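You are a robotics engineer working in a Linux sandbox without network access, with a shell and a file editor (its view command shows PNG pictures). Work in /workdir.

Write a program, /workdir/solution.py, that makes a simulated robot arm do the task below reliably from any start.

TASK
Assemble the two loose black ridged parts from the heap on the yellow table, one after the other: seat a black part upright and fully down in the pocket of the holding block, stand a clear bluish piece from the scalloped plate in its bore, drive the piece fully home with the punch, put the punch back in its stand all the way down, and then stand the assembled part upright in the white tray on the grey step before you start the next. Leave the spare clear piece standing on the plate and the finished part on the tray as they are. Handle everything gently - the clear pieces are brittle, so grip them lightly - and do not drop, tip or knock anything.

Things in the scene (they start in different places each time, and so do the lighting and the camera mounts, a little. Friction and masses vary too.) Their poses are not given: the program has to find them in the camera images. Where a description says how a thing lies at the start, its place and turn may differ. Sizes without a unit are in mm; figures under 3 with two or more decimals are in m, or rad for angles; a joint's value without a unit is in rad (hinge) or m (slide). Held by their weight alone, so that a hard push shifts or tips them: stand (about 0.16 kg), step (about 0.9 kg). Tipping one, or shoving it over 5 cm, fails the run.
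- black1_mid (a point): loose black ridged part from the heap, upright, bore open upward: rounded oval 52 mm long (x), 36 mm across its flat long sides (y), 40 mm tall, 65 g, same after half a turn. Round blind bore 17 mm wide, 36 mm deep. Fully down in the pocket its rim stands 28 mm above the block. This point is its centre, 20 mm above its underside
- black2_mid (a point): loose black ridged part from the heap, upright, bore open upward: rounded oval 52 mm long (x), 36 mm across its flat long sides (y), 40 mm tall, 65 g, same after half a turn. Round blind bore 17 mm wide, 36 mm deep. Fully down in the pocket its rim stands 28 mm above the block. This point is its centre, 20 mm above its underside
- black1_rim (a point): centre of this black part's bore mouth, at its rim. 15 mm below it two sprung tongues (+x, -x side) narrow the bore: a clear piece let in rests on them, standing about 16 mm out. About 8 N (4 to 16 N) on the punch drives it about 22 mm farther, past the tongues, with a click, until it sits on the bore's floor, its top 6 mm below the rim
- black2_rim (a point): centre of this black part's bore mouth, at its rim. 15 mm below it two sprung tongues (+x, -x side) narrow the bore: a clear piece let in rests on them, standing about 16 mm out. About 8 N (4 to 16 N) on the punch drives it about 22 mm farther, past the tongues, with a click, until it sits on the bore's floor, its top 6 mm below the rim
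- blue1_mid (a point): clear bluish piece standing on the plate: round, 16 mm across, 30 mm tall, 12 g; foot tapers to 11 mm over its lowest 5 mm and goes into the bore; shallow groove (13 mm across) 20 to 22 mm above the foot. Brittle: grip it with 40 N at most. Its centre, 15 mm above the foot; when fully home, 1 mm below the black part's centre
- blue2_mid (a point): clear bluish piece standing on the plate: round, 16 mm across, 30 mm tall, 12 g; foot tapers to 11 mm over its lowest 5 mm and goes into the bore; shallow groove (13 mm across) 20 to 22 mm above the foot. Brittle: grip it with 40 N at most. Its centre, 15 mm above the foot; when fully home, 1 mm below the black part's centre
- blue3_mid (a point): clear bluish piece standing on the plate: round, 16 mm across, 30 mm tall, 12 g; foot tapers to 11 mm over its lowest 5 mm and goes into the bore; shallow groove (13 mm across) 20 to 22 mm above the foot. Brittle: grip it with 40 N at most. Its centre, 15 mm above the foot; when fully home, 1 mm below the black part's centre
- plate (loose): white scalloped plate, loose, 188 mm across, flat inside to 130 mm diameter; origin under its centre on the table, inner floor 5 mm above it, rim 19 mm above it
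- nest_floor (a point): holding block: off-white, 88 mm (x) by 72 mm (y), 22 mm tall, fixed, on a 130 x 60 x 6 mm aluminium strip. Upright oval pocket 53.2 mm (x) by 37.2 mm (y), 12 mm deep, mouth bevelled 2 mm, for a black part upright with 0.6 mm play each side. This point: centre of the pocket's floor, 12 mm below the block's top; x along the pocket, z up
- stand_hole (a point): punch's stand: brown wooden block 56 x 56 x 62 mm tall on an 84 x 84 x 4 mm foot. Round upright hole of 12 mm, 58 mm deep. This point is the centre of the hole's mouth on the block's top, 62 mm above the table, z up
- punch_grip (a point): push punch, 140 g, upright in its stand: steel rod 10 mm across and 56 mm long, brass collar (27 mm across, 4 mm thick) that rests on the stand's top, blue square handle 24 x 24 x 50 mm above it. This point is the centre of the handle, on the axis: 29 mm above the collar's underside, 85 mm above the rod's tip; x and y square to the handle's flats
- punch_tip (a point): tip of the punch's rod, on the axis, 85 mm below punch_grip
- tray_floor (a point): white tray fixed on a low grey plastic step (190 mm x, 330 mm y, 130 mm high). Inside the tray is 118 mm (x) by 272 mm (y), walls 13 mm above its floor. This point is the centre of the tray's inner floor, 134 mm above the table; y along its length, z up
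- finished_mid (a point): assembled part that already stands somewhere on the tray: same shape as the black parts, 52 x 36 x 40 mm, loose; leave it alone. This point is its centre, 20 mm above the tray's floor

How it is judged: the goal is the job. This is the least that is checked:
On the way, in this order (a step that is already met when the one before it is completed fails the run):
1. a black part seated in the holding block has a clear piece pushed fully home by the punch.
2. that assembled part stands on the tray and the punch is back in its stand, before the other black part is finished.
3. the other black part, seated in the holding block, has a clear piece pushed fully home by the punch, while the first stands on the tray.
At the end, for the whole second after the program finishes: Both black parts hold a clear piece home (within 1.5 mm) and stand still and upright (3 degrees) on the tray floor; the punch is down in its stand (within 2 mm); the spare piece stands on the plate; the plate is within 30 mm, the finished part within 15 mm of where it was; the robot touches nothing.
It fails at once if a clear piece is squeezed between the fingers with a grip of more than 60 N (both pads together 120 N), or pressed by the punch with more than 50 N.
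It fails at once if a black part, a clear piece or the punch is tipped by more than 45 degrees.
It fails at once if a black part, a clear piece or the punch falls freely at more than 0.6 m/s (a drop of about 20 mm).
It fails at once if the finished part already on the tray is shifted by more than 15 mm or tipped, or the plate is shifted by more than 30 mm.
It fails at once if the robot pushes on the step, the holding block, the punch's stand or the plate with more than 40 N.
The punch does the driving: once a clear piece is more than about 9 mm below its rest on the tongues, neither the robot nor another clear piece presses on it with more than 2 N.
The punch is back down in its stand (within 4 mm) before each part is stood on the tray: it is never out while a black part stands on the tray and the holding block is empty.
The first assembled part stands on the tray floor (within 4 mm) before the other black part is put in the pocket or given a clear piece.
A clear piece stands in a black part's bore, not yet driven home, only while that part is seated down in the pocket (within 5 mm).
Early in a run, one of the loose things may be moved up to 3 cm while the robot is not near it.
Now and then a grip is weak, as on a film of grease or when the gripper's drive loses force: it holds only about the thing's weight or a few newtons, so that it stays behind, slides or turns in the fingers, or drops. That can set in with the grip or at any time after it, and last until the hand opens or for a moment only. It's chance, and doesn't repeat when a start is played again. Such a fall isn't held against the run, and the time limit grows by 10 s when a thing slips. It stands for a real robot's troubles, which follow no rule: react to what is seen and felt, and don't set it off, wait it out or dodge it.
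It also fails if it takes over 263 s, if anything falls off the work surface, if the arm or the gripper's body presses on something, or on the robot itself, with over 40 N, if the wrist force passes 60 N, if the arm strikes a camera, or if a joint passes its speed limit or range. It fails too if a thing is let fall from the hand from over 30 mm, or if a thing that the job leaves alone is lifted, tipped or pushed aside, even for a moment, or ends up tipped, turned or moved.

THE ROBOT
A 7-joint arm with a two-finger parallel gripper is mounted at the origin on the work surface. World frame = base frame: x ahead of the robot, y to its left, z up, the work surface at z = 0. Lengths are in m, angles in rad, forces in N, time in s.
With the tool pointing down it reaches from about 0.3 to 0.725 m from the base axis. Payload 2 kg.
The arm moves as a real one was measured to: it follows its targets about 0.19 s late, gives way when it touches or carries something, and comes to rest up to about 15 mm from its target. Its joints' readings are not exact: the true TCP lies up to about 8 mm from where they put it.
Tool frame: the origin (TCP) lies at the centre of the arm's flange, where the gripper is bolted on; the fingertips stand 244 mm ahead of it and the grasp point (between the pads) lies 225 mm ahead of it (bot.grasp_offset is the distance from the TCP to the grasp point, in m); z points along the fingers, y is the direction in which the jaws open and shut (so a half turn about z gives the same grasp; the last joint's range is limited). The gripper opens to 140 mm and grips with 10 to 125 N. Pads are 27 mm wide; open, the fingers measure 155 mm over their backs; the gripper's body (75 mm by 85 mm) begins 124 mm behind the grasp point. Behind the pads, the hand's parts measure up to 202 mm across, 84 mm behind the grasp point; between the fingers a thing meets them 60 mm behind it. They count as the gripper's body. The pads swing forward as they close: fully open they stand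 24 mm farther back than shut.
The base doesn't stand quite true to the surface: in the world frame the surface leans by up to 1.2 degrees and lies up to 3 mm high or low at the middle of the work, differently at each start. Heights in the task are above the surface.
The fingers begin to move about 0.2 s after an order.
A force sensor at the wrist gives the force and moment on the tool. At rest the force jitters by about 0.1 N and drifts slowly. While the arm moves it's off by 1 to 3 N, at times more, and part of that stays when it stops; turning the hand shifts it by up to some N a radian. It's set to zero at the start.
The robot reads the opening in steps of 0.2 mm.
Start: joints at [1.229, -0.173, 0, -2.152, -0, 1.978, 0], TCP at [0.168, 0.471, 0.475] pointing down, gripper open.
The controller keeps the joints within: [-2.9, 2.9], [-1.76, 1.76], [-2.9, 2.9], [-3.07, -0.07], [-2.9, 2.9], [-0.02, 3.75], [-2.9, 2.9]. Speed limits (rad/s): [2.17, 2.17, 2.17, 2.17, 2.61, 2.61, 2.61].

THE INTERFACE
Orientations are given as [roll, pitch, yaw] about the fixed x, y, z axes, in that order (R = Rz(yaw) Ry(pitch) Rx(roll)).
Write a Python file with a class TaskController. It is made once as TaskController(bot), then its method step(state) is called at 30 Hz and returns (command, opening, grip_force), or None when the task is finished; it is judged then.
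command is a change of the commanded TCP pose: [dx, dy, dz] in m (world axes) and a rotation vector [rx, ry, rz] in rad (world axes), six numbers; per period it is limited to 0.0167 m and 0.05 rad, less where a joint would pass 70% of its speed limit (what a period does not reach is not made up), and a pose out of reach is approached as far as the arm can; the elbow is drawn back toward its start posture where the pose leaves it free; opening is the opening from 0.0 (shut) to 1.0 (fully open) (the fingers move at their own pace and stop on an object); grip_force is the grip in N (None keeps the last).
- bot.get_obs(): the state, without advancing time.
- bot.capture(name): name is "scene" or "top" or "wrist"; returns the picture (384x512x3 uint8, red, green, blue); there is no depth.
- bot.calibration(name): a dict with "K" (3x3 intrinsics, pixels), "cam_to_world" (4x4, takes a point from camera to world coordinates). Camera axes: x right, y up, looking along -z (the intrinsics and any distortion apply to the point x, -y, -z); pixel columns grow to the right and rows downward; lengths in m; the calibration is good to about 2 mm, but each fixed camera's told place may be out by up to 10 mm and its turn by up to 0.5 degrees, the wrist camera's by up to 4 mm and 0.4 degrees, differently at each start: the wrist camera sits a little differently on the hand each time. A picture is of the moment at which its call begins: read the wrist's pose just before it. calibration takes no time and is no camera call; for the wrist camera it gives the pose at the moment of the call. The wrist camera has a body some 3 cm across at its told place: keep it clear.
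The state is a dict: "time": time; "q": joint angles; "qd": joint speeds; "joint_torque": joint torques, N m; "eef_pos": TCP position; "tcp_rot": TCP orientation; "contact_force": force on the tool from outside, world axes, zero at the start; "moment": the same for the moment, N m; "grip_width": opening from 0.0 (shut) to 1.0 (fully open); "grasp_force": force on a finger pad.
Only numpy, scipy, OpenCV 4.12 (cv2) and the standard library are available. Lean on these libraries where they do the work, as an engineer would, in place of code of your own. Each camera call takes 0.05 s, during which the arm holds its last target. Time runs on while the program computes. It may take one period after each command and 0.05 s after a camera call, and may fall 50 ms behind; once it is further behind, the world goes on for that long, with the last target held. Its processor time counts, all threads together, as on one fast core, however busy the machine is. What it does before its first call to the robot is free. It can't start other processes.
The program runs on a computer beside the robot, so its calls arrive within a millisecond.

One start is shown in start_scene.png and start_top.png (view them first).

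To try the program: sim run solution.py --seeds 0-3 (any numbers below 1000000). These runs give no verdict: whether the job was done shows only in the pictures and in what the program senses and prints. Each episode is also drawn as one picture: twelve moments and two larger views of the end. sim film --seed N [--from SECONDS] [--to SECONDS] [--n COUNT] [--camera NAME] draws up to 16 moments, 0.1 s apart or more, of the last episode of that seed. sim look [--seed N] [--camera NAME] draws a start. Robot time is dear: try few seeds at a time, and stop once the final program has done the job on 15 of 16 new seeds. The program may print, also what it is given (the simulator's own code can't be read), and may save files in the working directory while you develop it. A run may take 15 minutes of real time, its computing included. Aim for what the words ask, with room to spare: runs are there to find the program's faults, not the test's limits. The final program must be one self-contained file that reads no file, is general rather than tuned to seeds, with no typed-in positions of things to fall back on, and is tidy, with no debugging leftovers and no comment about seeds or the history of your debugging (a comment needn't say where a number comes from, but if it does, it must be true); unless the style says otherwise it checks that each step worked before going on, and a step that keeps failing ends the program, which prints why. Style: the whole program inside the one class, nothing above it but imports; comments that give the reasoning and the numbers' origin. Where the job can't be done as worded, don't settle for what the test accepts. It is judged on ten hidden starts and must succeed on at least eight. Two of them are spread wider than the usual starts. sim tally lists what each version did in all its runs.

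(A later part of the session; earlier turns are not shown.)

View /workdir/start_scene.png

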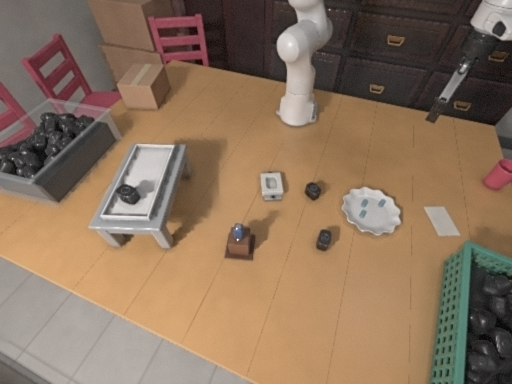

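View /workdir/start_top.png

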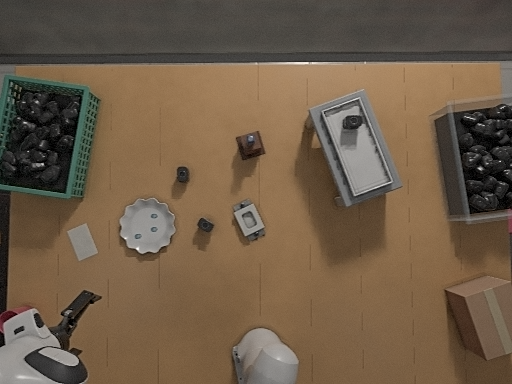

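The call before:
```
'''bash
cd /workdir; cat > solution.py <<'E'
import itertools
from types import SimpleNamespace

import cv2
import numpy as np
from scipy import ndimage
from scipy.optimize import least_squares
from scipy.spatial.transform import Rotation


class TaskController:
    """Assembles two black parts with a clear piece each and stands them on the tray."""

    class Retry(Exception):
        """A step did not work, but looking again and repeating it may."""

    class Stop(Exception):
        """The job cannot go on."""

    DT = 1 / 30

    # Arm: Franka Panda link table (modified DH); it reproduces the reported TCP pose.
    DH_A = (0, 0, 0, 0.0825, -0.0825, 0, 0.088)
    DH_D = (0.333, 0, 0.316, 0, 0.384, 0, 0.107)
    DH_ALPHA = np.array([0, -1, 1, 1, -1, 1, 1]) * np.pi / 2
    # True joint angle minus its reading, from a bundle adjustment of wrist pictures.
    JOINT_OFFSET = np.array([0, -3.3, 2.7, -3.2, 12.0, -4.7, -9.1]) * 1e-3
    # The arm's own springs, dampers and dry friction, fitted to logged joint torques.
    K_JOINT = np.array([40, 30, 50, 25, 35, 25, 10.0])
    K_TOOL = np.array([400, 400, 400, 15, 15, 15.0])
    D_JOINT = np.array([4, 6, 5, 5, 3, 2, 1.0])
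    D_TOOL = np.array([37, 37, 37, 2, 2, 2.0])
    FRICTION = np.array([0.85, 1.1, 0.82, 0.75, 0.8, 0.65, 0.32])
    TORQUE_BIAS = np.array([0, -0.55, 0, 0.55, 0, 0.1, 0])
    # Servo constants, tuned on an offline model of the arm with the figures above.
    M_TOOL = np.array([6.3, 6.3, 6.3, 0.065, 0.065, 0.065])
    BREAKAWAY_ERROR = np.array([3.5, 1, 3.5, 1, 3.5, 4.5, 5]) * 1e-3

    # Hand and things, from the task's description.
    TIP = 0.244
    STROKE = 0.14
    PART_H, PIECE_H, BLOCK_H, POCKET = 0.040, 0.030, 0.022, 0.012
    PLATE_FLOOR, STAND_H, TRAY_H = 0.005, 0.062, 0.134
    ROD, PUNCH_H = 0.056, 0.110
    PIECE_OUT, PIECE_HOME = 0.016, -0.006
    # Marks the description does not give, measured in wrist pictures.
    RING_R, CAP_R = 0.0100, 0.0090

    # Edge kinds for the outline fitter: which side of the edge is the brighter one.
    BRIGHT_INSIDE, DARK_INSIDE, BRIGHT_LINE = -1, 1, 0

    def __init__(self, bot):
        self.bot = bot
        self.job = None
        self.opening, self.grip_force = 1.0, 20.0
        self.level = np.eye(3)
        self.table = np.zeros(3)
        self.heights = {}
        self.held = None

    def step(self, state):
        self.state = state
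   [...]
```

View /workdir/pics/a.png

```text
0 [0.37 0.38] [0.56 0.01] [ 0.7  -0.09] [array([0.4 , 0.23]), array([0.58, 0.26])] [ 0.58 -0.36] [] [ 0.64 -0.34  0.13] 0.23
1 [0.41 0.37] [ 0.46 -0.08] [ 0.68 -0.12] [array([0.46, 0.04]), array([0.65, 0.08])] [ 0.48 -0.43] [array([ 0.51, -0.45])] [ 0.56 -0.38  0.13] 0.23
2 [0.39 0.36] [ 0.48 -0.07] [ 0.69 -0.02] [array([0.61, 0.24]), array([0.44, 0.22])] [ 0.63 -0.29] [array([ 0.66, -0.29])] [ 0.56 -0.3   0.13] 0.21
3 [0.45 0.4 ] [ 0.53 -0.11] [0.56 0.09] [array([0.69, 0.1 ]), array([0.44, 0.1 ])] [ 0.5 -0.4] [array([ 0.47, -0.42])] [ 0.58 -0.34  0.13] 0.21
4 [0.46 0.43] [ 0.53 -0.04] [ 0.67 -0.05] [array([0.6 , 0.23]), array([0.61, 0.1 ])] [ 0.46 -0.36] [array([ 0.51, -0.33])] [ 0.44 -0.35  0.13] 0.24
5 [0.44 0.43] [ 0.47 -0.02] [ 0.59 -0.14] [array([0.44, 0.09]), array([0.6 , 0.14])] [ 0.55 -0.37] [array([ 0.6 , -0.37])] [ 0.52 -0.37  0.13] 0.22
6 [0.47 0.43] [ 0.54 -0.03] [0.69 0.07] [array([0.53, 0.09]), array([0.58, 0.25])] [ 0.49 -0.35] [] [ 0.57 -0.31  0.13] 0.19
7 [0.39 0.28] [ 0.56 -0.03] [ 0.71 -0.  ] [array([0.63, 0.1 ]), array([0.48, 0.08])] [ 0.54 -0.32] [array([ 0.6, -0.3])] [ 0.52 -0.31  0.13] 0.23
8 [0.37 0.33] [ 0.52 -0.01] [0.69 0.01] [array([0.57, 0.13]), array([0.58, 0.22])] [ 0.51 -0.24] [array([ 0.53, -0.23])] [ 0.6  -0.18  0.13] 0.22
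9 [0.4  0.29] [ 0.43 -0.05] [ 0.7  -0.14] [array([0.53, 0.19]), array([0.68, 0.16])] [ 0.52 -0.42] [array([ 0.57, -0.43])] [ 0.49 -0.41  0.13] 0.19
10 [0.55 0.33] [ 0.44 -0.11] [ 0.68 -0.11] [array([0.41, 0.22]), array([0.59, 0.03])] [ 0.5 -0.4] [array([ 0.44, -0.42])] [ 0.51 -0.38  0.13] 0.2
11 [0.54 0.34] [ 0.52 -0.05] [ 0.69 -0.16] [array([0.63, 0.22]), array([0.6 , 0.12])] [ 0.45 -0.41] [array([ 0.5, -0.4])] [ 0.43 -0.4   0.13] 0.21
[   0.9 s] camera [-2.99  1.12 -0.55 -1.17  2.91 -4.03] q 1.00
block [456.91 -81.6   21.18] 1.0 -> [456.92 -81.64  20.85] -0.001 1.0 h 20.9 0.01 [np.float64(0.0003), np.float64(-0.0002)]
black [465.74  64.61  37.3 ] 0.94 -> [465.77  64.43  39.7 ] 0.014 0.9 h 40.6 0.04 [np.float64(-0.0024), np.float64(-0.003)]
black [640.67  81.32  35.89] 0.88 -> [641.1   81.27  39.99] -0.005 0.89 h 40.2 0.03 [np.float64(-0.004), np.float64(-0.0028)]
piece [357.47 363.26  36.15] 1.0 -> [357.68 363.36  38.11] 0.015 1.0 h 37.3 0.02 [np.float64(0.0006), np.float64(-0.0038)]
piece [411.33 342.49  43.83] 1.0 -> [411.61 342.16  39.53] -0.073 1.0 h 38.7 0.02 [np.float64(0.0041), np.float64(0.0002)]
piece [392.84 393.32  35.79] 1.0 -> [392.79 392.96  40.47] 0.068 1.0 h 39.5 0.02 [np.float64(-0.0053), np.float64(-0.0038)]
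punch [ 674.4  -126.85  100.46] 0.75 -> [ 674.52 -126.35  112.69] 0.011 0.62 h 113.6 0.03 [np.float64(-0.0115), np.float64(-0.0127)]
[   0.9 s] camera [0.44 1.22 1.78 4.93 0.55 1.03] q 0.99
block [475.8  -65.28  18.43] 1.0 -> [475.84 -65.43  18.72] -0.001 1.0 h 18.7 0.01 [np.float64(-0.0003), np.float64(-0.0)]
black [447.73 226.71  36.54] 0.79 -> [447.93 226.54  37.35] 0.005 0.85 h 39.6 0.04 [np.float64(-0.0008), np.float64(-0.0036)]
black [591.92 240.01  39.27] 0.86 -> [592.18 239.93  40.57] -0.001 0.83 h 43.0 0.03 [np.float64(-0.0014), np.float64(-0.0006)]
piece [338.89 376.1   29.52] 1.0 -> [339.08 375.97  30.78] 0.009 1.0 h 34.2 0.02 [np.float64(-0.0049), np.float64(-0.0051)]
piece [398.66 332.37  32.39] 1.0 -> [398.74 332.3   33.07] -0.014 1.0 h 35.7 0.02 [np.float64(-0.0006), np.float64(-0.0013)]
piece [393.04 376.75  33.25] 1.0 -> [393.07 376.7   33.69] 0.009 1.0 h 36.2 0.02 [np.float64(0.004), np.float64(-0.0011)]
punch [695.16 -19.82 100.78] 0.75 -> [695.28 -19.96 113.72] -0.044 0.48 h 113.0 0.03 [np.float64(-0.0147), np.float64(-0.0137)]
[   1.0 s] camera [-1.52 -2.72  0.77  0.04  0.6   4.11] q 0.96
block [572.58  -5.9   22.9 ] 1.0 -> [572.61  -5.9   22.8 ] 0.001 0.99 h 22.8 0.01 [np.float64(0.0001), np.float64(-0.0)]
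black [407.   208.05  46.86] 0.91 -> [407.52 207.97  43.74] 0.009 0.91 h 43.1 0.03 [np.float64(0.0032), np.float64(0.0003)]
piece [392.12 341.77  39.62] 1.0 -> [392.36 341.87  38.88] 0.134 1.0 h 34.0 0.02 [np.float64(-0.0002), np.float64(0.0018)]
piece [397.4  394.01  33.52] 1.0 -> [395.91 393.96  38.54] 0.376 1.0 h 33.3 0.02 [np.float64(-0.0065), np.float64(0.0002)]
piece [336.1  375.29  39.92] 1.0 -> [336.36 375.39  38.17] 0.011 1.0 h 32.7 0.02 [np.float64(-0.0026), np.float64(0.0008)]
punch [ 715.81 -106.9   102.41] 0.75 -> [ 716.05 -106.9   102.68] 0.019 0.69 h 103.4 0.03 [np.float64(0.0009), np.float64(-0.0154)]
[   1.0 s] camera [-1.91  1.53  1.46  2.4   1.07  3.28] q 0.98
block [ 530.03 -112.38   24.58] 1.0 -> [ 530.04 -112.17   24.41] -0.001 0.99 h 24.4 0.01 [np.float64(0.0002), np.float64(-0.0002)]
black [449.32 109.52  42.  ] 0.89 -> [449.25 109.95  43.49] -0.064 0.83 h 42.0 0.03 [np.float64(-0.0012), np.float64(0.0061)]
piece [482.91 372.14  39.39] 1.0 -> [481.72 372.54  43.72] -0.288 1.0 h 39.4 0.02 [np.float64(-0.0039), np.float64(0.0008)]
piece [439.96 431.85  33.39] 1.0 -> [437.24 430.39  48.08] -0.063 1.0 h 43.5 0.02 [np.float64(-0.0179), np.float64(-0.0091)]
piece [411.71 384.93  39.5 ] 1.0 -> [411.77 385.12  39.04] -0.005 1.0 h 34.6 0.02 [np.float64(0.0012), np.float64(0.0009)]
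punch [560.85  84.54 101.3 ] 0.72 -> [560.93  84.33 101.7 ] 0.006 0.7 h 98.6 0.04 [np.float64(-0.0029), np.float64(-0.0047)]
```

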